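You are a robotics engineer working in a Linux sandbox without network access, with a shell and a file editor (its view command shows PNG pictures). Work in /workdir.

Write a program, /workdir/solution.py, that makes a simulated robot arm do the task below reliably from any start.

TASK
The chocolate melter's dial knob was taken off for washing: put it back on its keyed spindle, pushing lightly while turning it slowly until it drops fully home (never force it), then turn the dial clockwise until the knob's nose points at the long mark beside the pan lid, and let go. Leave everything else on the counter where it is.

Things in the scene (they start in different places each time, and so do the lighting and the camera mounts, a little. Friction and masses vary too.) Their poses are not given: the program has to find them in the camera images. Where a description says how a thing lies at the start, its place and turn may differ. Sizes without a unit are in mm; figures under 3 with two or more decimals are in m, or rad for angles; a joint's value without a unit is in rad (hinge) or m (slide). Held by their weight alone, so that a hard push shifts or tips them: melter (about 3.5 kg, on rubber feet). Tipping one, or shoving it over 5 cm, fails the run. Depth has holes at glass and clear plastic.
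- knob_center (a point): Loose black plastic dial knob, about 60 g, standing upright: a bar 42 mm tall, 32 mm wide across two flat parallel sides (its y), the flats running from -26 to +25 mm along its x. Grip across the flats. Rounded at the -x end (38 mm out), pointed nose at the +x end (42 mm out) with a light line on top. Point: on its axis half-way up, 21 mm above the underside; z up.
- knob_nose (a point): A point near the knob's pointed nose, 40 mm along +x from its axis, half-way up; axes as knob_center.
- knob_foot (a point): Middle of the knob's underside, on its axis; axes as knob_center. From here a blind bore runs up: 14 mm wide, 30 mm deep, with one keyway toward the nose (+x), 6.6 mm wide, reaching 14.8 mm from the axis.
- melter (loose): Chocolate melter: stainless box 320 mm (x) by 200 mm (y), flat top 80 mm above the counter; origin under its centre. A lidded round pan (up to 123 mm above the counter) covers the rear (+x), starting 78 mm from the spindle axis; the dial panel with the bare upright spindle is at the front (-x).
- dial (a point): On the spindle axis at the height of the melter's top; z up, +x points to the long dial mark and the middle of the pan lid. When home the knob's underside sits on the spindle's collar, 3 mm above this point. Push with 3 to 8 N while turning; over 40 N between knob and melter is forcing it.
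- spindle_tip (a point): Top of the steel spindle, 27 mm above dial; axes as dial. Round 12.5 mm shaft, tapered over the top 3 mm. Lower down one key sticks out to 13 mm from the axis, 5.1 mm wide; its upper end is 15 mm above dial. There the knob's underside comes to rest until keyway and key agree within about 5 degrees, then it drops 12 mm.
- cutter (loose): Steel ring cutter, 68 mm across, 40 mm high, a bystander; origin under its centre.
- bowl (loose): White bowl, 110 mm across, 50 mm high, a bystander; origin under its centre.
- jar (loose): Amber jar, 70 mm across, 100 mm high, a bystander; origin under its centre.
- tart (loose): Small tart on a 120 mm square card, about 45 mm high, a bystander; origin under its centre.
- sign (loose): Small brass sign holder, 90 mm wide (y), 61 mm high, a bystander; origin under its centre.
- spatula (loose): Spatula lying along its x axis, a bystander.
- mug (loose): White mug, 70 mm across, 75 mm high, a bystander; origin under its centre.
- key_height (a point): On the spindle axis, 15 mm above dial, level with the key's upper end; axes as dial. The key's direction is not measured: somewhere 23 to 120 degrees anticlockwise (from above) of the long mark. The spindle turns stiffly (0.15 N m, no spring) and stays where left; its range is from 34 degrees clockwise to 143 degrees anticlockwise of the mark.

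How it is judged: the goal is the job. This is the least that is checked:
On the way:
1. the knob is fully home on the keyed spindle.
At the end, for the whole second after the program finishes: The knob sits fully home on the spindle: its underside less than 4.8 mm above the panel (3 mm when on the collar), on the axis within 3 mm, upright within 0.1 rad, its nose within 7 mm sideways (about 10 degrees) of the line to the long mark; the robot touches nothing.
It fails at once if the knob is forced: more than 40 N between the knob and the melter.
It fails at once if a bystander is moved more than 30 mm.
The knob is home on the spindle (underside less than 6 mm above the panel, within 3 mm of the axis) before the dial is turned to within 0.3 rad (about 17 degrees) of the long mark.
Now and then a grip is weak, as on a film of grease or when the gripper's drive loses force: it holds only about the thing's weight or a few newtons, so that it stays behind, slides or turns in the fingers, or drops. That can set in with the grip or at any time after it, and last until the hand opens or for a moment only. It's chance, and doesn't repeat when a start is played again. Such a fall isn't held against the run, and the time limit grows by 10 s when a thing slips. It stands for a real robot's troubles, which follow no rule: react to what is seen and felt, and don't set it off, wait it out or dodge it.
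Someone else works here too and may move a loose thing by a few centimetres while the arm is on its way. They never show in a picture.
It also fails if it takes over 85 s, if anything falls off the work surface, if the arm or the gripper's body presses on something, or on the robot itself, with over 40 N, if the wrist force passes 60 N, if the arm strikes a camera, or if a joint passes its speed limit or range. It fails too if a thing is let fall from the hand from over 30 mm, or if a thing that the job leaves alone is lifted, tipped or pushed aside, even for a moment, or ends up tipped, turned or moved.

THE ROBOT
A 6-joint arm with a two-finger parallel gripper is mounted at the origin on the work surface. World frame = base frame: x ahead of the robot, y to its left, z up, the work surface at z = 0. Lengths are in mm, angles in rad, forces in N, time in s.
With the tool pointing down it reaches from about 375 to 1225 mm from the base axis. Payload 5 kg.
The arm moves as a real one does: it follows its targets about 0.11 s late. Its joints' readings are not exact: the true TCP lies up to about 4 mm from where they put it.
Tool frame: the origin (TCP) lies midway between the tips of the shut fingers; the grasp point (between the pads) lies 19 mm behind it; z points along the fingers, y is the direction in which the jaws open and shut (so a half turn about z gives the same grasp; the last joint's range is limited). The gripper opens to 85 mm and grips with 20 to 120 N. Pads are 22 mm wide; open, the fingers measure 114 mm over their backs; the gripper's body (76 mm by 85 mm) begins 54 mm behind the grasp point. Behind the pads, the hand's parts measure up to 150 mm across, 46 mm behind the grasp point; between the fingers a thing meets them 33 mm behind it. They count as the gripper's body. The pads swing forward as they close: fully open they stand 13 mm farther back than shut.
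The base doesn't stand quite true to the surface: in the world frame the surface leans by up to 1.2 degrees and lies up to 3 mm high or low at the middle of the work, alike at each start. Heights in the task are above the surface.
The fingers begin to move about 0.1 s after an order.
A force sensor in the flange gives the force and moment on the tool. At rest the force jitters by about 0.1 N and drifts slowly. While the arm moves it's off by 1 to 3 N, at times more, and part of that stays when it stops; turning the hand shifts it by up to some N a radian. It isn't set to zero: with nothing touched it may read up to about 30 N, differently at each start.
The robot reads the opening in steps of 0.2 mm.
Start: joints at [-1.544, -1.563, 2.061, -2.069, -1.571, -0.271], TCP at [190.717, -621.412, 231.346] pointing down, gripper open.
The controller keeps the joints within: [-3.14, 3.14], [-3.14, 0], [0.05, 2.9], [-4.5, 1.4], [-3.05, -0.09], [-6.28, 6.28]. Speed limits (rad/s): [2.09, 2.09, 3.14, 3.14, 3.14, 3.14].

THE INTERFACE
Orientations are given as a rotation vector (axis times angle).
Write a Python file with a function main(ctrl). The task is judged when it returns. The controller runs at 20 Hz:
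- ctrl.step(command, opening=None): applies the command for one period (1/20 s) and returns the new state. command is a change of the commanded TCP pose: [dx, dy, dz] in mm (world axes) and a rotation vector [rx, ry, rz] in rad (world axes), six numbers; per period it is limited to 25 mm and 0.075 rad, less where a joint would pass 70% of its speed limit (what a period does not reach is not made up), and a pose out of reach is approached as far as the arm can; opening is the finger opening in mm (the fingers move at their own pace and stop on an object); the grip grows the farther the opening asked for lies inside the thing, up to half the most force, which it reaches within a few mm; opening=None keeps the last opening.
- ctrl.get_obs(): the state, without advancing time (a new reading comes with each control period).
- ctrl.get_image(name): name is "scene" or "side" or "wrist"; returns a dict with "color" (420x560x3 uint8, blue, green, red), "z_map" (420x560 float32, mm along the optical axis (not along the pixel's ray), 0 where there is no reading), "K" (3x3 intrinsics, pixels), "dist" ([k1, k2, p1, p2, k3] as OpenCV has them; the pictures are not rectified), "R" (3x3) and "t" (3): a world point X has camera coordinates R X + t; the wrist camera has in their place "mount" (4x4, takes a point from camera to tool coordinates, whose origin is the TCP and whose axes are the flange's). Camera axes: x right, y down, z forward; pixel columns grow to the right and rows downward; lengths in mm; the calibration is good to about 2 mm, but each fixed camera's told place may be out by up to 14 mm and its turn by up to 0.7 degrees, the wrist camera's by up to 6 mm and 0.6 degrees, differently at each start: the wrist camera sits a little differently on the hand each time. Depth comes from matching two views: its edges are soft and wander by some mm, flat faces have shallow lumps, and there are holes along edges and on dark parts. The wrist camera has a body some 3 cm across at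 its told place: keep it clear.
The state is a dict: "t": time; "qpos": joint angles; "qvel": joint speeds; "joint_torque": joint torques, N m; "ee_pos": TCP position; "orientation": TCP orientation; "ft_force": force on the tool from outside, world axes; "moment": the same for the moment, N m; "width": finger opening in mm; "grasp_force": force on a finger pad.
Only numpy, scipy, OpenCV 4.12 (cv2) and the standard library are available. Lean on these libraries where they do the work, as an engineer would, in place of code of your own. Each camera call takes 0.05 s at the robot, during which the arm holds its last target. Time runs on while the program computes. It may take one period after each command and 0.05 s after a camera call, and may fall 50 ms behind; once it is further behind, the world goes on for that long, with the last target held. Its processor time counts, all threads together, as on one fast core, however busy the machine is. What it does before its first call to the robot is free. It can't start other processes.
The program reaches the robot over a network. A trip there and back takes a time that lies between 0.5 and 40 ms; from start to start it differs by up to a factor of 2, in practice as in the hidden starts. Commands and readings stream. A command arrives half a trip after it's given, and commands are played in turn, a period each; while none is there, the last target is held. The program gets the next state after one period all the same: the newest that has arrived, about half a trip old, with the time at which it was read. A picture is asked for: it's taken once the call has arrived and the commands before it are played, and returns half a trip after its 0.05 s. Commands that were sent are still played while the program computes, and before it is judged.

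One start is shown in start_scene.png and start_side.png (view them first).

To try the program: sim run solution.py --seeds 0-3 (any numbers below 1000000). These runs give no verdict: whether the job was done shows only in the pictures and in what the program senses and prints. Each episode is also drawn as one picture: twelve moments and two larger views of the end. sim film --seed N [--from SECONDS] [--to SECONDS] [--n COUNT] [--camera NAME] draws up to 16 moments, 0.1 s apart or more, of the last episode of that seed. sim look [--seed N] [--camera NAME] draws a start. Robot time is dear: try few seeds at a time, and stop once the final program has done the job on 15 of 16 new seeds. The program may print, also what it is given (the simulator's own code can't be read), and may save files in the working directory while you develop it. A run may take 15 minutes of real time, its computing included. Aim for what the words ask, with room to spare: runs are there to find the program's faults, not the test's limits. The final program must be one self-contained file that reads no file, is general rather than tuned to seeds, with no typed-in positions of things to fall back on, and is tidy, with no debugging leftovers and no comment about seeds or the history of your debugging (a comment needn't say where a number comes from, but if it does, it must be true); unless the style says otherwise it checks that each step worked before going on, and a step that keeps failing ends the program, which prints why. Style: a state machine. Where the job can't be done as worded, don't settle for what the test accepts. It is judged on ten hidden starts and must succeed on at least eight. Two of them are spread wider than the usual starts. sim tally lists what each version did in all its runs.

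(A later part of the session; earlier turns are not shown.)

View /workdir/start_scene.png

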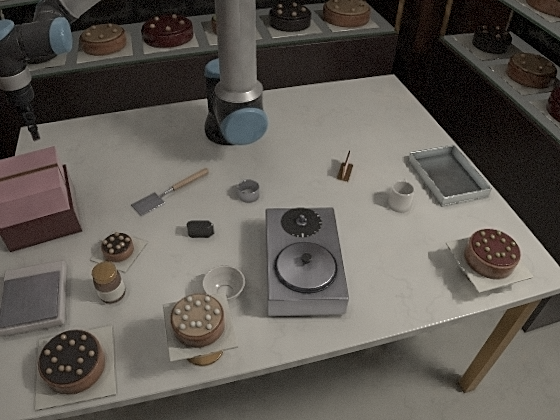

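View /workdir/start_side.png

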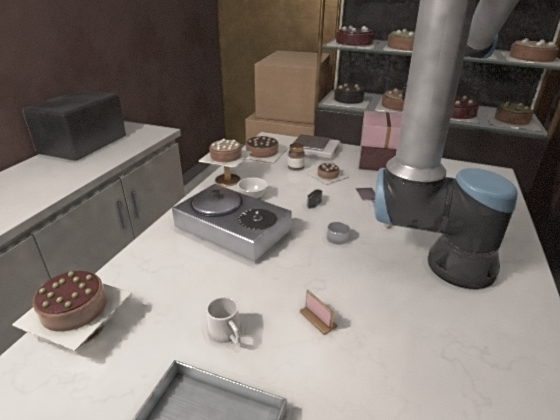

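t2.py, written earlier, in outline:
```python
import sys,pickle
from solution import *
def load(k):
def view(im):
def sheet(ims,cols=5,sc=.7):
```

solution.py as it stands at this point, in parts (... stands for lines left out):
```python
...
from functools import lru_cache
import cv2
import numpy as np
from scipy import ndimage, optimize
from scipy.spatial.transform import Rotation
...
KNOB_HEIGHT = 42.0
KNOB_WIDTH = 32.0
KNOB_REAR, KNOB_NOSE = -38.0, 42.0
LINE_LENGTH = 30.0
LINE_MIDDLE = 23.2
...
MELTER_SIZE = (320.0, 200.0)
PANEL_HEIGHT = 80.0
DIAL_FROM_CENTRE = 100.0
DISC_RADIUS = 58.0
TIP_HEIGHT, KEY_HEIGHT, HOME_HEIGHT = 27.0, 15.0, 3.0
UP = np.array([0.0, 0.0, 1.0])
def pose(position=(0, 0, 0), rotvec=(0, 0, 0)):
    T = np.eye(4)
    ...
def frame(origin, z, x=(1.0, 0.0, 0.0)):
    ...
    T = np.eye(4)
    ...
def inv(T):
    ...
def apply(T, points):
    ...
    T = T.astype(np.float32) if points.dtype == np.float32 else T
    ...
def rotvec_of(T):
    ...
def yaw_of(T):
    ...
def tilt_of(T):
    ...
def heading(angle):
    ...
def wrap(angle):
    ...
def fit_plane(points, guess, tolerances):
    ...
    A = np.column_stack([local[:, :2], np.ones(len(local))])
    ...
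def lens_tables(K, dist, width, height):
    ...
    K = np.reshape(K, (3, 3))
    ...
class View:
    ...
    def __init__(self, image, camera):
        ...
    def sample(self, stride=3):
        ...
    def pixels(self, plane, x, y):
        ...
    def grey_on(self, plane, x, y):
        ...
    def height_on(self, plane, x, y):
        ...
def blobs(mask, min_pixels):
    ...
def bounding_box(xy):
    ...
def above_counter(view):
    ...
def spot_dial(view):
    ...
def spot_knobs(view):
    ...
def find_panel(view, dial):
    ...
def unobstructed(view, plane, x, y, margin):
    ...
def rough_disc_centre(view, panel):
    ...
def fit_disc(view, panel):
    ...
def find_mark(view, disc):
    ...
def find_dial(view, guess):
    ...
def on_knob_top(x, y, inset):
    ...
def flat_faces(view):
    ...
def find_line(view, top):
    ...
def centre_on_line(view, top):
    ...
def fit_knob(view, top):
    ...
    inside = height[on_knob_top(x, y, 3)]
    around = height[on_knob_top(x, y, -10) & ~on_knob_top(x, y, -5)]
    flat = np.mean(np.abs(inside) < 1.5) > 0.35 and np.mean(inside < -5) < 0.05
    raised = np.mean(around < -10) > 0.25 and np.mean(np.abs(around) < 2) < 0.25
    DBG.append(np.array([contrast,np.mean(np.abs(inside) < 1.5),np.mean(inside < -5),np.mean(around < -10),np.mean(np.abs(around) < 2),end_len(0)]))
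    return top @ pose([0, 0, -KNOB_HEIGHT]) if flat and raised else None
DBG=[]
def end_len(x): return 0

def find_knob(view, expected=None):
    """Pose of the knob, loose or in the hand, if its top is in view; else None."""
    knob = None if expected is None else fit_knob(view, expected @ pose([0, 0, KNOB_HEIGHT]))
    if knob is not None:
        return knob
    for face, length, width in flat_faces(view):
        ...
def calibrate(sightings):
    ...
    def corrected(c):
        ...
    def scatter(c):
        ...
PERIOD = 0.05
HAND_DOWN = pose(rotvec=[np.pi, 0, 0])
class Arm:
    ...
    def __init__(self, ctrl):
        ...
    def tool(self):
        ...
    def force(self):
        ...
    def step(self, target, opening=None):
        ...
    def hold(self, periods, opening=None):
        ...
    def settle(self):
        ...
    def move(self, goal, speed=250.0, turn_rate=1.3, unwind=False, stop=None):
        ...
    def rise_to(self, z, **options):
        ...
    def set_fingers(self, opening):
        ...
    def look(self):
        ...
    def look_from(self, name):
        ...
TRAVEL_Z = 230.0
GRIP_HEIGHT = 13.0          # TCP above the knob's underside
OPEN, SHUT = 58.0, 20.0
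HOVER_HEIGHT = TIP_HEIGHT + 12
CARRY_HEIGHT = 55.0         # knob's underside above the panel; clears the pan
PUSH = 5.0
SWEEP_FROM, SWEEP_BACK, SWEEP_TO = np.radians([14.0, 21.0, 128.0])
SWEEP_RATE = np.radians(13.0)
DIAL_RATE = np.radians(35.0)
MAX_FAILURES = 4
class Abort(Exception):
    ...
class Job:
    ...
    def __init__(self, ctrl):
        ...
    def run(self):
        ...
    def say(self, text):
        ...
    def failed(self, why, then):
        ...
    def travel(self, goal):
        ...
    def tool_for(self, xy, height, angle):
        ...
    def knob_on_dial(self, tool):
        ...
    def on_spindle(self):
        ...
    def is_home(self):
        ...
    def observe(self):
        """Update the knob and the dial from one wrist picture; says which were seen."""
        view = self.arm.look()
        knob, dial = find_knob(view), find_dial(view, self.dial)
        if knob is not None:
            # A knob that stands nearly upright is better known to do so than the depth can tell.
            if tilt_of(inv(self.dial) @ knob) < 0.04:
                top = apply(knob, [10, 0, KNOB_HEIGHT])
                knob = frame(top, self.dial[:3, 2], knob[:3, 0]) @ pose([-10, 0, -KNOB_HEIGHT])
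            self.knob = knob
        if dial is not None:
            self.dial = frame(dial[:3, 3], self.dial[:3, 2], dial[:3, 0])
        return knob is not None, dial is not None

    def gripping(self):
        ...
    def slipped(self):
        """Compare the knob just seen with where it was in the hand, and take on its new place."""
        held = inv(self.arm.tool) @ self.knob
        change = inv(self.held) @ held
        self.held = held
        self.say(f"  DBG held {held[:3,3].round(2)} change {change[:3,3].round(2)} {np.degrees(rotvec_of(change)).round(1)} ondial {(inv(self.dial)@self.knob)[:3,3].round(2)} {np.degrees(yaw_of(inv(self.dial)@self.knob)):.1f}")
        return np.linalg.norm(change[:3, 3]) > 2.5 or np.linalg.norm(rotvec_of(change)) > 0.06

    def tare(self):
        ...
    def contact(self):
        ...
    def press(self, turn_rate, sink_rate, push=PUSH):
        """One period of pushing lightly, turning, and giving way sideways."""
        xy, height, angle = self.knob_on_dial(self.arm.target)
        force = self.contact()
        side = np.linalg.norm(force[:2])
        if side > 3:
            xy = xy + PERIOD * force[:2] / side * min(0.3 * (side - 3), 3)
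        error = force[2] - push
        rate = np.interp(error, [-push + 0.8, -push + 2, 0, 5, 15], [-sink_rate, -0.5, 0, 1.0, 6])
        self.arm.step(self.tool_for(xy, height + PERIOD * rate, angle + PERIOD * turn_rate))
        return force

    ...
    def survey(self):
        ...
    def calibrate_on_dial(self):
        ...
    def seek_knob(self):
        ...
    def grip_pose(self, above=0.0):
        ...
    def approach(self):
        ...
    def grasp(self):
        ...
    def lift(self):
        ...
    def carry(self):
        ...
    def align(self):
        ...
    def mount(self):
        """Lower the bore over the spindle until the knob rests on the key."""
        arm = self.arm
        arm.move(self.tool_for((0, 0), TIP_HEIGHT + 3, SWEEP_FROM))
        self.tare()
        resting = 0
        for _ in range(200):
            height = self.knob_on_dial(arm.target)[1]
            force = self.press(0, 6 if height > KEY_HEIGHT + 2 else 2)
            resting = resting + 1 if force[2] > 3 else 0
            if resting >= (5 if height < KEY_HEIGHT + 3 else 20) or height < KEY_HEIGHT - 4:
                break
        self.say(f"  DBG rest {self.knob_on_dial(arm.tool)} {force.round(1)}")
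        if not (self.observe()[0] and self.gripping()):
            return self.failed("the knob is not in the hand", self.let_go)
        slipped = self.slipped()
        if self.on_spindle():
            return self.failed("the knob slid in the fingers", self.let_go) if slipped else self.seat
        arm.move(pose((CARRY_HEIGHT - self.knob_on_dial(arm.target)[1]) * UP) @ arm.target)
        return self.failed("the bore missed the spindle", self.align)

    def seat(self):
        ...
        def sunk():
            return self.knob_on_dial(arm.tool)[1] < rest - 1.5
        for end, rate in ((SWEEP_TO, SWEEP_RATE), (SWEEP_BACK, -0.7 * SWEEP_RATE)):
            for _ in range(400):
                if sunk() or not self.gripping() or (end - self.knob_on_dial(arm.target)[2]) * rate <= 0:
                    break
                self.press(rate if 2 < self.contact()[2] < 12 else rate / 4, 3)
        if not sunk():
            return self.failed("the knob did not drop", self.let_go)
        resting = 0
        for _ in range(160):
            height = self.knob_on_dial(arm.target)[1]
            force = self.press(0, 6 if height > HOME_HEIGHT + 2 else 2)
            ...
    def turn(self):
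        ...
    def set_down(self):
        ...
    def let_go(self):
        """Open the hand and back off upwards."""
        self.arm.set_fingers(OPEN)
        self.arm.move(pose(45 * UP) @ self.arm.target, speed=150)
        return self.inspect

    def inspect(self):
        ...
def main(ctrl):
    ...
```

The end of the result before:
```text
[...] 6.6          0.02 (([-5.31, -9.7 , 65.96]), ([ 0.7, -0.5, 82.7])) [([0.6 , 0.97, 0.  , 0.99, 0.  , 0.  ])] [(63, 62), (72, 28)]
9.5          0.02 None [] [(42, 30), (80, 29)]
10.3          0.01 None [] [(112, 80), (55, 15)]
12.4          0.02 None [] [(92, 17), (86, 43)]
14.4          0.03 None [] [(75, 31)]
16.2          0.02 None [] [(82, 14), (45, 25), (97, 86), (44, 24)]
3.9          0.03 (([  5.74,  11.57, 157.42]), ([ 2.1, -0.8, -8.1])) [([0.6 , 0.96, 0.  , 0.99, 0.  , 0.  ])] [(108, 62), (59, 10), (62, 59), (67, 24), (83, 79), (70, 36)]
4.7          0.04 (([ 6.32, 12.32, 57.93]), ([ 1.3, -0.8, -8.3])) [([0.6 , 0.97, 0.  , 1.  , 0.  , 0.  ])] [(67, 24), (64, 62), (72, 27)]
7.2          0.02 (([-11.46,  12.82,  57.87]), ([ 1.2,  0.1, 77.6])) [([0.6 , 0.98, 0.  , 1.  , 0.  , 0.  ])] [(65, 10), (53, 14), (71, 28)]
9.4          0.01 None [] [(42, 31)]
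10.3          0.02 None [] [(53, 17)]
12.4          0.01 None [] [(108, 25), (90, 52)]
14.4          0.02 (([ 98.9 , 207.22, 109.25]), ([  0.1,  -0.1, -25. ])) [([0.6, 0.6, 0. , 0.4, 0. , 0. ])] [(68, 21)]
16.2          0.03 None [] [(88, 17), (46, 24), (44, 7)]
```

```bash
cd /workdir; python3 - <<'E'
import re
s=open('p1_vision.py').read()
s=re.sub(r"    DBG.append.*\n","",s).replace("DBG=[]\ndef end_len(x): return 0\n","\n")
open('p1_vision.py','w').write(s)
s=open('p2_job.py').read()
s=s.replace("knob, dial = find_knob(view), find_dial(view, self.dial)","""expected = self.knob if self.held is None else self.arm.tool @ self.held
        knob, dial = find_knob(view, expected), find_dial(view, self.dial)""")
s=s.replace("tilt_of(inv(self.dial) @ knob) < 0.04","tilt_of(inv(self.dial) @ knob) < 0.03")
s=s.replace("""        self.arm.set_fingers(OPEN)
""","""        self.arm.set_fingers(OPEN)
        self.held = None
""")
s=s.replace("force = self.press(0, 6 if height > KEY_HEIGHT + 2 else 2)","force = self.press(0, 4 if height > KEY_HEIGHT + 1 else 2)")
s=s.replace("force = self.press(0, 6 if height > HOME_HEIGHT + 2 else 2)","force = self.press(0, 5 if height > HOME_HEIGHT + 1.2 else 2)")
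s=s.replace("[-push + 0.8, -push + 2, 0, 5, 15]","[1.2 - push, 2.2 - push, 0, 5, 15]")
s=s.replace("self.held = held\n        self.say","self.held = held\n        self.say")
open('p2_job.py','w').write(s)
E
cat > b.sh <<'E'
cat p1_vision.py p2_job.py > solution.py; cat solution.py harness.txt > dev.py
E
sh b.sh; sim run dev.py --seeds 0,2-6
```

```text
seed 0: ran (39.72 s, 0.14 s of it while the program computed)
  peaks (forces smoothed over 0.04 s; joint_speed as a share of its limit): {'wrist_N': 13.93, 'joint_speed': 0.46}
  printed:
      0.0 s  survey
      0.0 s  calibrate_on_dial
      7.5 s    DBG cal [ 2.32 -3.7   0.  ] 0.04 [592.2 101.4  85.3] [ 0.0055 -0.0164]
      7.5 s  seek_knob
     10.1 s  approach
     11.9 s  grasp
     14.3 s    DBG held [-0.11 -0.05 13.46] [ 0.  -0.  -0.4] w 31.1 [-0.1 -0.1  3.2]
     14.3 s  lift
     14.9 s    DBG held [-0.2  -0.04 13.45] change [-0.08 -0.01  0.01] [-0. -0.  0.] ondial [  96.81 -206.53  -66.81] 25.6
     14.9 s  carry
     17.2 s  align
     17.3 s    DBG held [ 0.12 -0.37 13.45] change [0.32 0.33 0.  ] [-0.  -0.  -0.5] ondial [-0.09 -0.69 54.91] 13.6
     17.9 s    DBG held [ 0.13 -0.39 13.48] change [ 0.01  0.02 -0.03] [-0.  -0.  -0.1] ondial [-1.000e-02  5.000e-02  3.898e+01] 13.8
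     17.9 s  mount
     23.3 s    DBG rest (array([0.17472507, 0.04731327]), np.float64(14.417957146903118), np.float64(0.24437367075067717)) [-1.5  0.7  4.5]
     23.3 s    DBG held [ 0.11 -0.37 13.42] change [-0.02 -0.02  0.06] [0. 0. 0.] ondial [ 0.24 -0.05 14.65] 14.1
     23.3 s  seat
     33.1 s    DBG rest (array([ 0.20149567, -0.06979107]), np.float64(2.713949428218646), np.float64(1.7784605994788378)) [-2.8 -0.2  5.3]
     33.2 s    DBG held [ 0.   -0.15 13.43] change [-0.11 -0.23 -0.01] [ 0. -0.  0.] ondial [ 0.21 -0.12  2.48] 102.3
     33.2 s  turn
     37.1 s    DBG held [-0.15 -0.2  13.43] change [-0.15  0.05  0.  ] [-0.   0.1  0.3] ondial [-0.11  1.04  2.77] -0.2
     37.1 s  let_go
     38.3 s  inspect
     38.3 s    done: underside 2.8 mm above the panel, 1.1 mm off the axis, nose 3.3 degrees from the mark
    log 84593
seed 2: ran (56.27 s, 0.05 s of it while the program computed)
  peaks (forces smoothed over 0.04 s; joint_speed as a share of its limit): {'wrist_N': 14.75, 'joint_speed': 0.52}; upsets: ['knob was moved 19 mm at 10.7 s']
  printed:
      0.0 s  survey
      0.0 s  calibrate_on_dial
      7.7 s    DBG cal [ 2.9  -2.96  0.  ] 0.05 [551.2 189.6  86. ] [ 0.005  -0.0167]
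      7.7 s  seek_knob
     10.3 s  approach
     12.5 s    the knob has moved
     12.5 s  approach
     15.0 s  grasp
     17.5 s    DBG held [-0.12 -0.21 13.8 ] [ 0. -0.  0.] w 31.1 [0.  0.5 3.1]
     17.5 s  lift
     18.0 s    DBG held [-0.21 -0.2  13.85] change [-0.09 -0.01 -0.05] [-0. -0.  0.] ondial [  98.97 -386.76  -68.07] 2.1
     18.0 s  carry
     21.3 s  align
     21.4 s    DBG held [-0.21 -0.22 13.65] change [0.   0.01 0.21] [ 0.  -0.  -0.3] ondial [ 0.16 -0.17 55.27] 13.6
     21.9 s    DBG held [-0.2  -0.21 13.71] change [ 0.01 -0.   -0.06] [ 0. -0.  0.] ondial [-0.21 -0.06 39.14] 14.0
     21.9 s  mount
     28.6 s    DBG rest (array([0.03112656, 0.01337453]), np.float64(11.09862469301626), np.float64(0.24434857764584528)) [0.2 0.2 1.2]
     28.7 s    DBG held [-0.9  -0.23 10.78] change [-0.71  0.01  2.92] [-0.   0.  -0.1] ondial [-0.53 -0.19 14.36] 13.9
     28.7 s    the knob slid in the fingers
     28.7 s  let_go
     29.8 s  inspect
     29.9 s    the knob needs another grip
     29.9 s  approach
     30.6 s  grasp
     33.0 s    DBG held [ 0.15 -0.16 13.95] [-0.1  0.5  0.2] w 31.1 [-0.6 -0.7  1. ]
     33.0 s  seat
     34.6 s    DBG rest (array([0.89250163, 2.00762692]), np.float64(12.980275367744627), np.float64(0.25427797264053154)) [-0.4 -3.   4.8]
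     34.7 s    DBG held [ 0.07 -0.14 13.95] change [-0.08 -0.02 -0.  ] [0.  0.1 0. ] ondial [ 0.75  1.54 12.98] 14.9
     34.7 s    the knob stuck short of home
     34.7 s  let_go
     36.2 s  inspect
     36.3 s    the knob needs another grip
     36.3 s  approach
     37.2 s  grasp
     40.6 s    DBG held [-0.62  1.37 14.41] [-2.8 -2.8  0. ] w 31.3 [-1.2 -0.1  2.8]
     40.6 s  lift
     41.5 s    DBG held [-0.58  1.46 14.41] change [ 0.04 -0.09 -0.01] [-0.1 -0.1 -0.1] ondial [ 0.34  1.89 26.87] 14.4
     41.5 s  carry
     43.3 s  align
     43.4 s    DBG held [-0.4   1.52 14.42] change [ 0.18 -0.06 -0.  ] [-0.1  0.   0. ] ondial [ 0.31  1.66 54.44] 14.4
     44.4 s    DBG held [-0.37  1.38 14.45] change [ 0.03  0.14 -0.02] [ 0.2 -0.  -0.1] ondial [ 0.2   1.79 39.19] 14.2
     45.1 s    DBG held [-0.43  1.35 14.42] change [-0.06  0.03  0.03] [0.1 0.1 0. ] ondial [ 0.16  1.8  39.04] 14.3
     45.8 s    DBG held [-0.36  1.49 14.44] change [ 0.07 -0.14 -0.02] [-0.2 -0.1 -0. ] ondial [ 0.31  1.66 38.98] 14.2
     46.4 s    cannot line the knob up with the spindle
     46.4 s  align
     46.5 s    DBG held [-0.43  1.6  14.41] change [-0.07 -0.11  0.02] [-0.2  0.1 -0. ] ondial [ 0.1   1.66 39.  ] 14.2
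     47.2 s    DBG held [-0.37  1.55 14.45] change [ 0.05  0.05 -0.03] [ 0.1 -0.1  0. ] ondial [ 0.23  1.87 39.  ] 14.2
     47.9 s    DBG held [-0.43  1.36 14.46] change [-0.06  0.2  -0.01] [0.3 0.1 0. ] ondial [ 0.11  1.87 38.98] 14.3
     48.6 s    DBG held [-0.41  1.54 14.44] change [ 0.02 -0.18  0.01] [-0.2 -0.  -0. ] ondial [ 0.24  1.52 39.  ] 14.2
     49.3 s    cannot line the knob up with the spindle
     49.3 s  align
     49.3 s    DBG held [-0.33  1.43 14.44] change [0.08 0.11 0.01] [ 0.2 -0.1 -0. ] ondial [ 0.2   1.98 39.03] 14.2
     50.0 s    DBG held [-0.39  1.41 14.43] change [-0.06  0.02  0.01] [ 0.   0.1 -0. ] ondial [ 0.14  1.71 38.98] 14.2
     50.8 s    DBG held [-0.39  1.41 14.44] change [ 0.01 -0.   -0.  ] [ 0. -0.  0.] ondial [ 0.2   1.75 39.04] 14.2
     51.5 s    DBG held [-0.41  1.64 14.41] change [-0.03 -0.23  0.02] [-0.3  0.   0. ] ondial [ 0.21  1.51 38.99] 14.2
     52.1 s    cannot line the knob up with the spindle
     52.1 s  align
     52.2 s    DBG held [-0.34  1.51 14.42] change [0.07 0.14 0.  ] [ 0.2 -0.1 -0. ] ondial [ 0.25  1.99 38.99] 14.2
     52.9 s    DBG held [-0.3   1.55 14.45] change [ 0.05 -0.05 -0.04] [-0.1 -0.1 -0.1] ondial [ 0.2   1.63 38.95] 14.2
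     53.6 s    DBG held [-0.38  1.67 14.42] change [-0.09 -0.11  0.03] [-0.1  0.1  0.1] ondial [ 0.1   1.65 39.03] 14.3
     54.3 s    DBG held [-0.37  1.51 14.46] change [ 0.01  0.16 -0.03] [ 0.2 -0.  -0. ] ondial [ 0.21  1.96 39.  ] 14.2
     55.0 s    cannot line the knob up with the spindle
     55.0 s  giving up: align keeps failing: cannot line the knob up with the spindle
    log 76369
seed 3: ran (48.83 s, 0.17 s of it while the program computed)
  peaks (forces smoothed over 0.04 s; joint_speed as a share of its limit): {'wrist_N': 11.04, 'joint_speed': 0.45}; upsets: ['knob was moved 25 mm at 1.5 s']
  printed:
      0.0 s  survey
      0.0 s  calibrate_on_dial
      7.5 s    DBG cal [-1.2  -1.97  0.  ] 0.05 [614.7  89.9  85.4] [ 0.0056 -0.0158]
      7.5 s  seek_knob
     10.1 s  approach
     12.7 s  grasp
     15.2 s    DBG held [-0.05 -0.06 13.49] [ 0.  -0.   0.1] w 31.1 [-0.  -0.4  3.1]
     15.2 s  lift
     15.8 s    DBG held [-0.04 -0.05 13.48] change [ 0.02 -0.02  0.  ] [-0. -0.  0.] ondial [-102.11 -257.86  -67.27] -16.1
     15.8 s  carry
     18.4 s  align
     18.5 s    DBG held [ 0.27  0.03 13.49] change [ 0.3  -0.07 -0.  ] [-0.  -0.   0.1] ondial [ 0.35  0.   55.01] 13.9
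     19.0 s    DBG held [ 0.28  0.04 13.49] change [ 0.01 -0.01 -0.  ] [-0. -0.  0.] ondial [-1.100e-01  1.000e-02  3.905e+01] 14.1
     19.0 s  mount
     24.4 s    DBG rest (array([ 0.16812045, -0.02960241]), np.float64(14.431332818873726), np.float64(0.24435774505340724)) [-0.8  0.8  3.9]
     24.4 s    DBG held [ 0.26  0.03 13.48] change [-0.02  0.02  0.  ] [ 0.  0. -0.] ondial [ 0.27 -0.07 14.57] 14.0
     24.4 s  seat
     28.8 s    DBG rest (array([ 0.26432767, -0.04830315]), np.float64(2.67258920335885), np.float64(0.5106601564154031)) [-1.4  0.6  5.3]
     28.9 s    DBG held [ 0.25 -0.02 13.53] change [-0.01  0.04 -0.05] [0. 0. 0.] ondial [ 0.2  -0.05  2.64] 29.4
     28.9 s  turn
     30.7 s    DBG held [1.00e-02 1.00e-02 1.35e+01] change [-0.23 -0.03  0.03] [-0.  0. -0.] ondial [0.16 0.8  2.76] -0.2
     30.7 s  let_go
     31.8 s  inspect
     31.9 s    the knob needs another grip
     31.9 s  approach
     32.4 s  grasp
     34.9 s    DBG held [-0.08  0.03 13.48] [ 0.  -0.  -0.1] w 31.1 [-0.2  0.1  2.5]
     34.9 s  turn
     35.8 s    DBG held [-0.2   0.03 13.47] change [-0.12  0.01  0.01] [-0.  0.  0.] ondial [0.8  0.77 2.79] 0.1
     35.8 s  let_go
     37.0 s  inspect
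     37.0 s    the knob needs another grip
     37.0 s  approach
     37.6 s  grasp
     40.0 s    DBG held [-0.08  0.05 13.43] [ 0.  -0.  -0.1] w 31.1 [-0.4 -0.1  2.6]
     40.0 s  turn
     41.0 s    DBG held [-0.1   0.04 13.45] change [-0.02  0.01 -0.02] [-0.   0.   0.1] ondial [1.02 0.78 2.77] 0.2
     41.0 s  let_go
     42.2 s  inspect
     42.2 s    the knob needs another grip
     42.2 s  approach
     42.8 s  grasp
     45.2 s    DBG held [-0.08  0.04 13.48] [ 0.  -0.  -0.1] w 31.1 [-0.1 -0.1  2.4]
     45.2 s  turn
     46.3 s    DBG held [-0.1   0.03 13.46] change [-0.02  0.01  0.02] [-0.  0.  0.] ondial [0.9  0.79 2.79] 0.1
     46.3 s  let_go
     47.4 s  inspect
     47.5 s    the knob needs another grip
     47.5 s  giving up: inspect keeps failing: the knob needs another grip
    log 67314
seed 4: ran (50.9 s, 0.16 s of it while the program computed)
  peaks (forces smoothed over 0.04 s; joint_speed as a share of its limit): {'wrist_N': 13.66, 'joint_speed': 0.48}
  printed:
      0.0 s  survey
      0.0 s  calibrate_on_dial
      7.6 s    DBG cal [-1.36 -1.89  0.  ] 0.04 [583.  134.   78.7] [ 0.0061 -0.0164]
      7.6 s  seek_knob
     10.3 s  approach
     12.2 s  grasp
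     14.7 s    DBG held [ 0.04 -0.12 13.37] [ 0. -0. -0.] w 31.3 [-0.2 -0.1  2.7]
     14.7 s  lift
     15.2 s    DBG held [ 0.05 -0.1  13.37] change [ 0.01 -0.01 -0.  ] [-0. -0.  0.] ondial [  20.65 -347.67  -67.16] 18.2
     15.2 s  carry
     18.2 s  align
     18.2 s    DBG held [1.500e-01 1.000e-02 1.667e+01] change [ 0.1  -0.12 -3.3 ] [-0.  -0.   0.3] ondial [ 0.26 -0.34 51.76] 14.0
     18.2 s    the knob has slipped in the fingers
     18.2 s  set_down
     23.1 s  let_go
     24.2 s  inspect
     24.3 s    the knob needs another grip
     24.3 s  approach
     24.8 s  grasp
     27.2 s    DBG held [ 0.14 -0.1  13.29] [ 0.  -0.  -0.1] w 31.3 [0.  0.4 2.9]
     27.2 s  lift
     27.8 s    DBG held [ 0.05 -0.1  13.31] change [-0.09 -0.01 -0.01] [-0. -0. -0.] ondial [  19.3  -348.23  -67.03] 18.1
     27.8 s  carry
     30.7 s  align
     30.8 s    DBG held [ 1.600e-01 -1.000e-02  1.327e+01] change [ 0.11 -0.08  0.03] [-0. -0. -0.] ondial [ 3.000e-02 -8.000e-02  5.497e+01] 14.0
     31.4 s    DBG held [ 0.07 -0.02 13.31] change [-0.09  0.01 -0.04] [-0. -0.  0.] ondial [-2.200e-01 -1.000e-02  3.895e+01] 14.1
     31.4 s  mount
     36.6 s    DBG rest (array([0.15576943, 0.03609868]), np.float64(14.580348759280586), np.float64(0.24436642159839347)) [-1.   0.3  4.3]
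     36.7 s    DBG held [ 1.500e-01 -1.000e-02  1.328e+01] change [ 0.08 -0.02  0.04] [0. 0. 0.] ondial [ 0.41 -0.03 14.73] 14.0
     36.7 s  seat
     44.9 s    DBG rest (array([ 0.374785  , -0.03857514]), np.float64(2.80044290111101), np.float64(1.4164181834695124)) [-1.7 -0.2  5. ]
     45.0 s    DBG held [ 0.26 -0.34 13.26] change [0.11 0.33 0.02] [0. 0. 0.] ondial [-0.03  0.24  2.62] 81.4
     45.0 s  turn
     48.3 s    DBG held [ 0.09  0.11 13.23] change [-0.17 -0.44  0.03] [-0.   0.1  0. ] ondial [-0.15  0.63  2.88] -0.3
     48.3 s  let_go
     49.4 s  inspect
     49.5 s    done: underside 2.8 mm above the panel, 0.7 mm off the axis, nose 3.0 degrees from the mark
    log 87012
seed 5: ran (49.18 s, 0.12 s of it while the program computed)
  peaks (forces smoothed over 0.04 s; joint_speed as a share of its limit): {'wrist_N': 13.13, 'joint_speed': 0.47}
  printed:
      0.0 s  survey
      0.0 s  calibrate_on_dial
      7.2 s    DBG cal [-4.94 -3.37  0.  ] 0.08 [518.3  71.3  80.2] [ 0.0066 -0.0162]
      7.2 s  seek_knob
      9.9 s  approach
     13.1 s  grasp
     15.5 s    DBG held [-0.38 -0.09 13.52] [-0. -0.  0.] w 31.3 [ 0.3 -0.1  2.9]
     15.5 s  lift
     16.1 s    DBG held [-0.46 -0.1  13.54] change [-0.08  0.   -0.02] [ 0. -0.  0.] ondial [ -90.08 -295.61  -67.4 ] -48.3
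     16.1 s  carry
     19.0 s  align
     19.0 s    DBG held [-0.25  0.04 13.53] change [ 0.21 -0.14  0.01] [-0.  -0.   0.5] ondial [ 0.37 -0.14 55.05] 14.3
     19.6 s    DBG held [-0.34 -0.   13.53] change [-0.09  0.04 -0.01] [-0.  -0.  -0.1] ondial [-2.500e-01  1.000e-02  3.907e+01] 13.9
     19.6 s  mount
     24.9 s    DBG rest (array([ 0.17510453, -0.01057264]), np.float64(14.318740619070189), np.float64(0.24435005947098926)) [-0.8 -0.2  3.9]
     25.0 s    DBG held [-0.36 -0.09 13.54] change [-0.02  0.09 -0.01] [ 0.   0.  -0.2] ondial [ 0.28  0.06 14.45] 13.8
     25.0 s  seat
     29.1 s    DBG rest (array([0.31002878, 0.06226562]), np.float64(2.6362588750682185), np.float64(0.4596703703955199)) [-1.5  0.2  5. ]
     29.2 s    DBG held [-0.47 -0.08 13.52] change [-0.12 -0.01  0.02] [ 0.   0.  -0.1] ondial [ 0.26 -0.02  2.71] 26.2
     29.2 s  turn
     30.9 s    DBG held [-0.3  -0.46 13.53] change [ 0.18  0.38 -0.01] [-0.   0.  -0.3] ondial [0.21 1.31 2.72] -0.4
     30.9 s  let_go
     32.1 s  inspect
     32.1 s    the knob needs another grip
     32.1 s  approach
     32.6 s  grasp
     35.1 s    DBG held [ 0.04 -0.13 13.44] [ 0.  -0.   0.2] w 31.3 [-0.2  0.1  2.6]
     35.1 s  turn
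     36.1 s    DBG held [ 0.04 -0.51 13.42] change [0.   0.38 0.02] [-0.   0.  -0.7] ondial [0.63 1.39 2.77] -0.8
     36.1 s  let_go
     37.3 s  inspect
     37.3 s    the knob needs another grip
     37.3 s  approach
     37.9 s  grasp
     40.3 s    DBG held [-0.14 -0.13 13.48] [ 0. -0.  0.] w 31.3 [-0.5 -0.1  2.7]
     40.3 s  turn
     41.4 s    DBG held [-0.23 -0.52 13.46] change [-0.09  0.39  0.02] [-0.   0.  -0.6] ondial [0.61 1.37 2.72] -0.5
     41.4 s  let_go
     42.5 s  inspect
     42.6 s    the knob needs another grip
     42.6 s  approach
     43.1 s  grasp
     45.6 s    DBG held [ 0.04 -0.14 13.42] [ 0.  -0.   0.2] w 31.3 [-0.2 -0.2  2.6]
     45.6 s  turn
     46.6 s    DBG held [-0.06 -0.43 13.41] change [-0.1   0.28  0.01] [-0.   0.  -0.4] ondial [0.63 1.3  2.75] -0.2
     46.6 s  let_go
     47.7 s  inspect
     47.8 s    the knob needs another grip
     47.8 s  giving up: inspect keeps failing: the knob needs another grip
    log 66989
seed 6: ran (42.77 s, 0.07 s of it while the program computed)
  peaks (forces smoothed over 0.04 s; joint_speed as a share of its limit): {'wrist_N': 14.44, 'joint_speed': 0.53}
  printed:
      0.0 s  survey
      0.0 s  calibrate_on_dial
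      7.6 s    DBG cal [-0.4 -3.6  0. ] 0.03 [502.9 197.8  88.9] [ 0.0053 -0.0163]
      7.6 s  seek_knob
     10.2 s  approach
     12.3 s  grasp
     14.8 s    DBG held [-0.09 -0.24 13.31] [ 0. -0.  0.] w 31.1 [-0.1  0.2  3.4]
     14.8 s  lift
     15.3 s    DBG held [-0.08 -0.22 13.33] change [ 0.01 -0.02 -0.02] [-0. -0.  0.] ondial [ 128.54 -441.86  -67.13] 8.4
     15.3 s  carry
     18.9 s  align
     18.9 s    DBG held [ 0.03 -0.11 13.3 ] change [ 0.11 -0.11  0.02] [-0.  -0.   0.1] ondial [ 0.21 -0.14 55.08] 13.9
     19.5 s    DBG held [ 0.04 -0.12 13.29] change [0.01 0.01 0.02] [-0. -0. -0.] ondial [-0.13 -0.   39.  ] 14.0
     19.5 s  mount
     24.7 s    DBG rest (array([0.19608307, 0.03889827]), np.float64(14.8004475900712), np.float64(0.24437374128858555)) [-0.7 -0.9  4.4]
     24.7 s    DBG held [ 0.02 -0.13 13.29] change [-0.02  0.01 -0.  ] [0. 0. 0.] ondial [4.200e-01 1.000e-02 1.485e+01] 14.0
     24.7 s  seat
     35.8 s    DBG rest (array([ 0.43037644, -0.00102958]), np.float64(2.9104810934222627), np.float64(2.0512000598794624)) [-2.4 -0.6  5.9]
     35.8 s    DBG held [-0.07 -0.14 13.28] change [-0.09  0.02  0.01] [ 0.  -0.   0.3] ondial [ 0.16 -0.02  2.76] 118.1
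     35.8 s  turn
     40.2 s    DBG held [-0.13 -0.03 13.27] change [-0.06 -0.12  0.02] [-0.   0.1 -0.1] ondial [-0.12  0.78  2.92] -0.4
     40.2 s  let_go
     41.3 s  inspect
     41.4 s    done: underside 3.0 mm above the panel, 0.8 mm off the axis, nose 3.4 degrees from the mark
    log 92504
seed 0 drawn, picture: /workdir/pics/film_16_0.png
seed 2 drawn, picture: /workdir/pics/film_16_2.png
seed 3 drawn, picture: /workdir/pics/film_16_3.png
seed 4 drawn, picture: /workdir/pics/film_16_4.png
seed 5 drawn, picture: /workdir/pics/film_16_5.png
seed 6 drawn, picture: /workdir/pics/film_16_6.png
6 run
```

```bash
cd /workdir; python3 t2.py 67314 28 38; cp pics/a.png pics/b.png; python3 t2.py 76369 28 44; python3 -c "
from t2 import *
log,ims=load(67314);trace(log,28.9,31.4,2);print()
log,ims=load(76369);trace(log,24,29.3,5);trace(log,32,35.3,2);print()
log,ims=load(87012);trace(log,15,23,8)"
```

View /workdir/pics/b.png

View /workdir/pics/a.png

```text
28.96 turn   w31.1 g60 [-1.5  0.6  5.1] [ 0.21 -0.04] h 2.65 cmd 2.42 a 29.3 mz 0.02
29.06 turn   w31.1 g60 [-0.8  1.2  4.8] [0.19 0.02] h 2.65 cmd 2.44 a 28.5 mz 0.04
29.16 turn   w31.1 g61 [-2.6  3.8  6.6] [0.09 0.17] h 2.62 cmd 2.46 a 26.6 mz 0.10
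29.26 turn   w31.1 g61 [-5.6  6.9  8.4] [-0.01  0.41] h 2.63 cmd 2.51 a 23.7 mz 0.15
29.36 turn   w31.1 g60 [-2.3  7.5  6.5] [-0.04  0.52] h 2.67 cmd 2.60 a 20.3 mz 0.15
29.46 turn   w31.1 g60 [0.8 6.4 3.4] [-0.05  0.61] h 2.70 cmd 2.63 a 16.8 mz 0.14
29.56 turn   w31.1 g60 [1.4 5.7 1.1] [0.   0.68] h 2.70 cmd 2.58 a 13.3 mz 0.13
29.66 turn   w31.1 g60 [1.7 5.7 1.5] [0.07 0.72] h 2.68 cmd 2.48 a 9.9 mz 0.13
29.76 turn   w31.1 g60 [1.6 4.3 2.9] [0.16 0.76] h 2.66 cmd 2.40 a 7.1 mz 0.14
29.86 turn   w31.1 g60 [0.8 4.1 3.3] [0.21 0.79] h 2.65 cmd 2.37 a 5.0 mz 0.14
29.96 turn   w31.1 g60 [1.8 3.  4.7] [0.24 0.8 ] h 2.65 cmd 2.36 a 3.4 mz 0.14
30.06 turn   w31.1 g60 [1.  3.2 4.2] [0.26 0.8 ] h 2.65 cmd 2.37 a 2.3 mz 0.15
30.16 turn   w31.1 g60 [1.2 2.9 4.2] [0.27 0.8 ] h 2.65 cmd 2.38 a 1.5 mz 0.14
30.26 turn   w31.1 g60 [1.1 2.8 3.6] [0.27 0.81] h 2.66 cmd 2.38 a 0.9 mz 0.14
30.36 turn   w31.1 g60 [1.1 2.5 3.2] [0.28 0.8 ] h 2.65 cmd 2.37 a 0.5 mz 0.14
30.46 turn   w31.1 g60 [1.2 2.6 3.2] [0.28 0.81] h 2.65 cmd 2.35 a 0.2 mz 0.14
30.56 turn   w31.1 g60 [0.9 2.8 3.5] [0.29 0.8 ] h 2.65 cmd 2.35 a 0.1 mz 0.14
30.72 let_go w31.1 g60 [1.  2.9 3.6] [0.17 0.8 ] h 2.76 cmd 2.46 a -0.2 mz 0.14
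30.82 let_go w35.7 g0 [1.  2.8 3.5] [0.   0.74] h 2.62 cmd 2.46 a -0.2 mz 0.00
30.92 let_go w50.4 g0 [-0.   0.1  0.4] [-0.16  0.67] h 2.47 cmd 2.46 a -0.2 mz 0.01
31.02 let_go w57.9 g0 [-0.   0.1  0.8] [-0.16  0.66] h 2.46 cmd 2.46 a -0.2 mz 0.01
31.12 let_go w57.9 g0 [-0.1 -0.   0.6] [-0.17  0.65] h 2.46 cmd 2.46 a -0.2 mz 0.00
31.22 let_go w57.9 g0
31.32 let_go w57.9 g0

24.21 mount  w32.0 g6 [0.  0.6 0.5] [-0.04 -0.02] h 23.81 cmd 23.60 a 14.0 mz -0.00
24.46 mount  w32.0 g6 [0.1 0.  0.2] [-0.04 -0.01] h 22.81 cmd 22.60 a 14.0 mz -0.01
24.71 mount  w32.0 g6 [0.3 0.  0.4] [-0.04 -0.01] h 21.81 cmd 21.60 a 14.0 mz 0.01
24.96 mount  w32.0 g6 [0.1 0.2 0.4] [-0.04 -0.01] h 20.81 cmd 20.60 a 14.0 mz 0.00
25.21 mount  w32.0 g6 [ 0.2  0.3 -0.3] [-0.04 -0.01] h 19.81 cmd 19.60 a 14.0 mz -0.00
25.46 mount  w32.0 g6 [-0.4  0.4 -0.5] [-0.04 -0.01] h 18.81 cmd 18.60 a 14.0 mz -0.01
25.71 mount  w32.0 g6 [-0.1  0.1  0.3] [-0.04 -0.01] h 17.81 cmd 17.60 a 14.0 mz -0.01
25.96 mount  w32.0 g6 [ 0.2  0.1 -0.2] [-0.04 -0.01] h 16.81 cmd 16.60 a 14.0 mz -0.01
26.21 mount  w32.0 g6 [ 0.2 -0.  -0.1] [-0.05 -0.02] h 15.84 cmd 15.70 a 14.0 mz -0.01
26.46 mount  w32.0 g6 [-0.1 -0.1 -0.1] [-0.04 -0.02] h 15.29 cmd 15.20 a 14.0 mz -0.01
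26.71 mount  w32.0 g6 [-0.2 -0.5 -0.3] [-0.04 -0.01] h 14.79 cmd 14.70 a 14.0 mz -0.01
26.96 mount  w32.0 g6 [-0.2 -0.6  0.2] [-0.04 -0.01] h 14.29 cmd 14.20 a 14.0 mz -0.01
27.21 mount  w32.0 g6 [-0.3 -0.4  0.9] [0.01 0.  ] h 13.84 cmd 13.70 a 14.0 mz -0.01
27.46 mount  w32.0 g6 [-0.5 -0.4  1.1] [0.03 0.01] h 13.36 cmd 13.20 a 14.0 mz -0.02
27.71 mount  w32.0 g6 [-0.3 -0.3  1.2] [0.03 0.01] h 12.86 cmd 12.70 a 14.0 mz -0.01
27.96 mount  w32.0 g6 [-0.3 -0.1  1.6] [0.03 0.01] h 12.37 cmd 12.20 a 14.0 mz -0.00
28.21 mount  w32.0 g6 [-0.1  0.1  0.8] [0.03 0.01] h 11.90 cmd 11.73 a 14.0 mz -0.00
28.46 mount  w32.0 g6 [-0.1  0.3  1.3] [0.04 0.01] h 11.40 cmd 11.23 a 14.0 mz 0.00
28.77 let_go w32.0 g6 [0.5 0.1 1.2] [-0.53 -0.2 ] h 14.27 cmd 14.22 a 13.9 mz 0.01
29.02 let_go w57.9 g0 [0.6 0.1 0.8] [-0.56 -0.2 ] h 14.23 cmd 14.22 a 13.9 mz 0.01
29.27 let_go w57.9 g0
32.06 grasp  w57.9 g0
32.16 grasp  w57.9 g0
32.26 grasp  w57.9 g0
32.36 grasp  w57.9 g0
32.46 grasp  w57.9 g0
32.56 grasp  w57.9 g0
32.66 grasp  w53.3 g0
32.76 grasp  w38.6 g0
32.86 grasp  w31.1 g63
32.96 grasp  w31.1 g63
33.12 seat   w31.1 g64 [-0.3 -3.4  2.5] [0.53 1.61] h 12.29 cmd 12.49 a 13.8 mz 0.10
33.22 seat   w31.1 g64 [-4.1 -9.9  6.7] [0.96 2.35] h 12.70 cmd 12.49 a 14.3 mz 0.16
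33.32 seat   w31.1 g64 [ -2.6 -13.3   7.3] [0.95 2.54] h 12.79 cmd 12.52 a 14.5 mz 0.10
33.42 seat   w31.1 g64 [ -1.9 -10.5   6.6] [0.94 2.37] h 12.87 cmd 12.57 a 14.6 mz 0.04
33.52 seat   w31.1 g64 [-0.8 -7.4  5.4] [0.95 2.18] h 12.94 cmd 12.59 a 14.6 mz 0.00
33.62 seat   w31.1 g64 [-0.7 -5.8  4.6] [0.92 2.11] h 12.97 cmd 12.60 a 14.6 mz -0.01
33.72 seat   w31.1 g64 [-0.4 -4.4  4.6] [0.9  2.07] h 12.99 cmd 12.59 a 14.6 mz -0.01
33.82 seat   w31.1 g64 [-0.3 -3.6  4.7] [0.89 2.05] h 12.99 cmd 12.58 a 14.6 mz -0.01
33.92 seat   w31.1 g64 [-0.2 -3.3  4.5] [0.89 2.04] h 12.99 cmd 12.57 a 14.6 mz -0.01
34.02 seat   w31.1 g64 [-0.3 -3.3  4.6] [0.89 2.03] h 12.99 cmd 12.57 a 14.6 mz -0.00
34.12 seat   w31.1 g64 [-0.5 -3.4  5.1] [0.89 2.02] h 12.99 cmd 12.56 a 14.6 mz 0.01
34.22 seat   w31.1 g64 [-0.5 -3.5  4.9] [0.89 2.02] h 12.99 cmd 12.56 a 14.6 mz -0.00
34.32 seat   w31.1 g64 [-0.4 -3.1  4.7] [0.89 2.01] h 12.99 cmd 12.56 a 14.6 mz 0.00
34.42 seat   w31.1 g64 [-0.3 -3.   4.8] [0.89 2.01] h 12.99 cmd 12.55 a 14.6 mz 0.00
34.52 seat   w31.1 g64 [-0.3 -3.   4.9] [0.89 2.01] h 12.98 cmd 12.55 a 14.6 mz 0.00
34.62 seat   w31.1 g64 [-0.4 -3.   4.8] [0.89 2.01] h 12.98 cmd 12.55 a 14.6 mz 0.00
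34.77 let_go w31.1 g64 [-0.1 -3.   5.1] [0.75 1.54] h 12.98 cmd 12.55 a 14.9 mz 0.01
34.88 let_go w43.1 g0 [ 0.1 -0.2 -0.1] [0.46 1.57] h 12.73 cmd 12.55 a 14.9 mz -0.01
34.98 let_go w57.3 g0 [ 0.1 -0.6 -0.1] [0.41 1.58] h 12.68 cmd 12.55 a 14.9 mz -0.01
35.08 let_go w57.9 g0 [-0.  -0.4 -0.3] [0.41 1.58] h 12.67 cmd 12.55 a 14.9 mz -0.01
35.17 let_go w57.9 g0
35.27 let_go w57.9 g0

15.10 lift   w31.3 g60 [-0.1 -1.  -1. ] [  20.74 -347.7 ] h -67.44 cmd -67.14 a 18.1 mz -0.05
15.57 carry  w31.3 g60 [-0.3 -0.9 -2.7] [  20.14 -347.2 ] h -39.34 cmd -26.86 a 18.2 mz -0.06
15.97 carry  w32.0 g6 [-0.1 -0.6 -1. ] [  19.85 -346.19] h 45.60 cmd 54.68 a 18.2 mz -0.06
16.37 carry  w31.1 g65 [-0.7 -1.6 -1.7] [  19.3  -344.53] h 60.11 cmd 60.10 a 18.1 mz -0.05
16.77 carry  w31.1 g65 [ 0.1 -1.3 -2.3] [  16.44 -291.  ] h 59.29 cmd 59.12 a 17.5 mz -0.05
17.17 carry  w31.1 g65 [-1.4 -1.6 -1.4] [  10.56 -183.75] h 57.71 cmd 57.46 a 16.2 mz -0.05
17.57 carry  w31.1 g65 [-1.2  0.4 -1.1] [  4.21 -71.97] h 56.06 cmd 55.85 a 14.9 mz -0.05
17.97 carry  w31.1 g65 [-0.5  0.5 -1.6] [ 0.25 -5.11] h 55.04 cmd 55.01 a 14.1 mz -0.04
18.43 set_down w31.1 g65 [ 0.   0.  -1.2] [ 0.46 -3.91] h 51.83 cmd 51.93 a 14.1 mz -0.05
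18.83 set_down w31.1 g65 [-1.   0.1 -2.6] [  3.85 -66.69] h 52.77 cmd 53.03 a 14.8 mz -0.05
19.23 set_down w31.1 g65 [-0.3  0.3 -1.3] [   9.76 -177.25] h 54.44 cmd 54.72 a 16.0 mz -0.05
19.63 set_down w31.1 g65 [-0.8 -1.1 -0.4] [  15.34 -286.16] h 56.05 cmd 56.28 a 17.2 mz -0.06
20.03 set_down w31.1 g65 [ 0.2 -1.  -1.4] [  18.17 -343.96] h 56.90 cmd 56.97 a 17.9 mz -0.06
20.43 set_down w31.1 g65 [ 0.   0.1 -0.2] [  18.23 -346.28] h 56.91 cmd 56.97 a 17.9 mz -0.07
20.83 set_down w31.1 g65 [-0.2 -0.9  0.6] [  18.48 -346.53] h 42.38 cmd 37.63 a 17.9 mz -0.05
21.23 set_down w31.1 g65 [-0.2 -0.3  0.3] [  18.86 -347.11] h 1.74 cmd -5.47 a 17.9 mz -0.05
21.63 set_down w31.1 g65 [-1.3 -0.5  0.9] [  19.24 -347.73] h -43.79 cmd -49.97 a 17.9 mz -0.06
22.03 set_down w31.1 g65 [0.1 0.  0.6] [  19.4  -348.09] h -71.80 cmd -73.50 a 17.9 mz -0.05
22.43 set_down w31.1 g65 [ 0.7 -0.3  0.5] [  19.55 -348.17] h -74.60 cmd -75.10 a 17.9 mz -0.05
22.83 set_down w31.1 g65 [-0.4 -0.5  0.3] [  19.58 -348.24] h -79.84 cmd -80.60 a 17.9 mz -0.06
```

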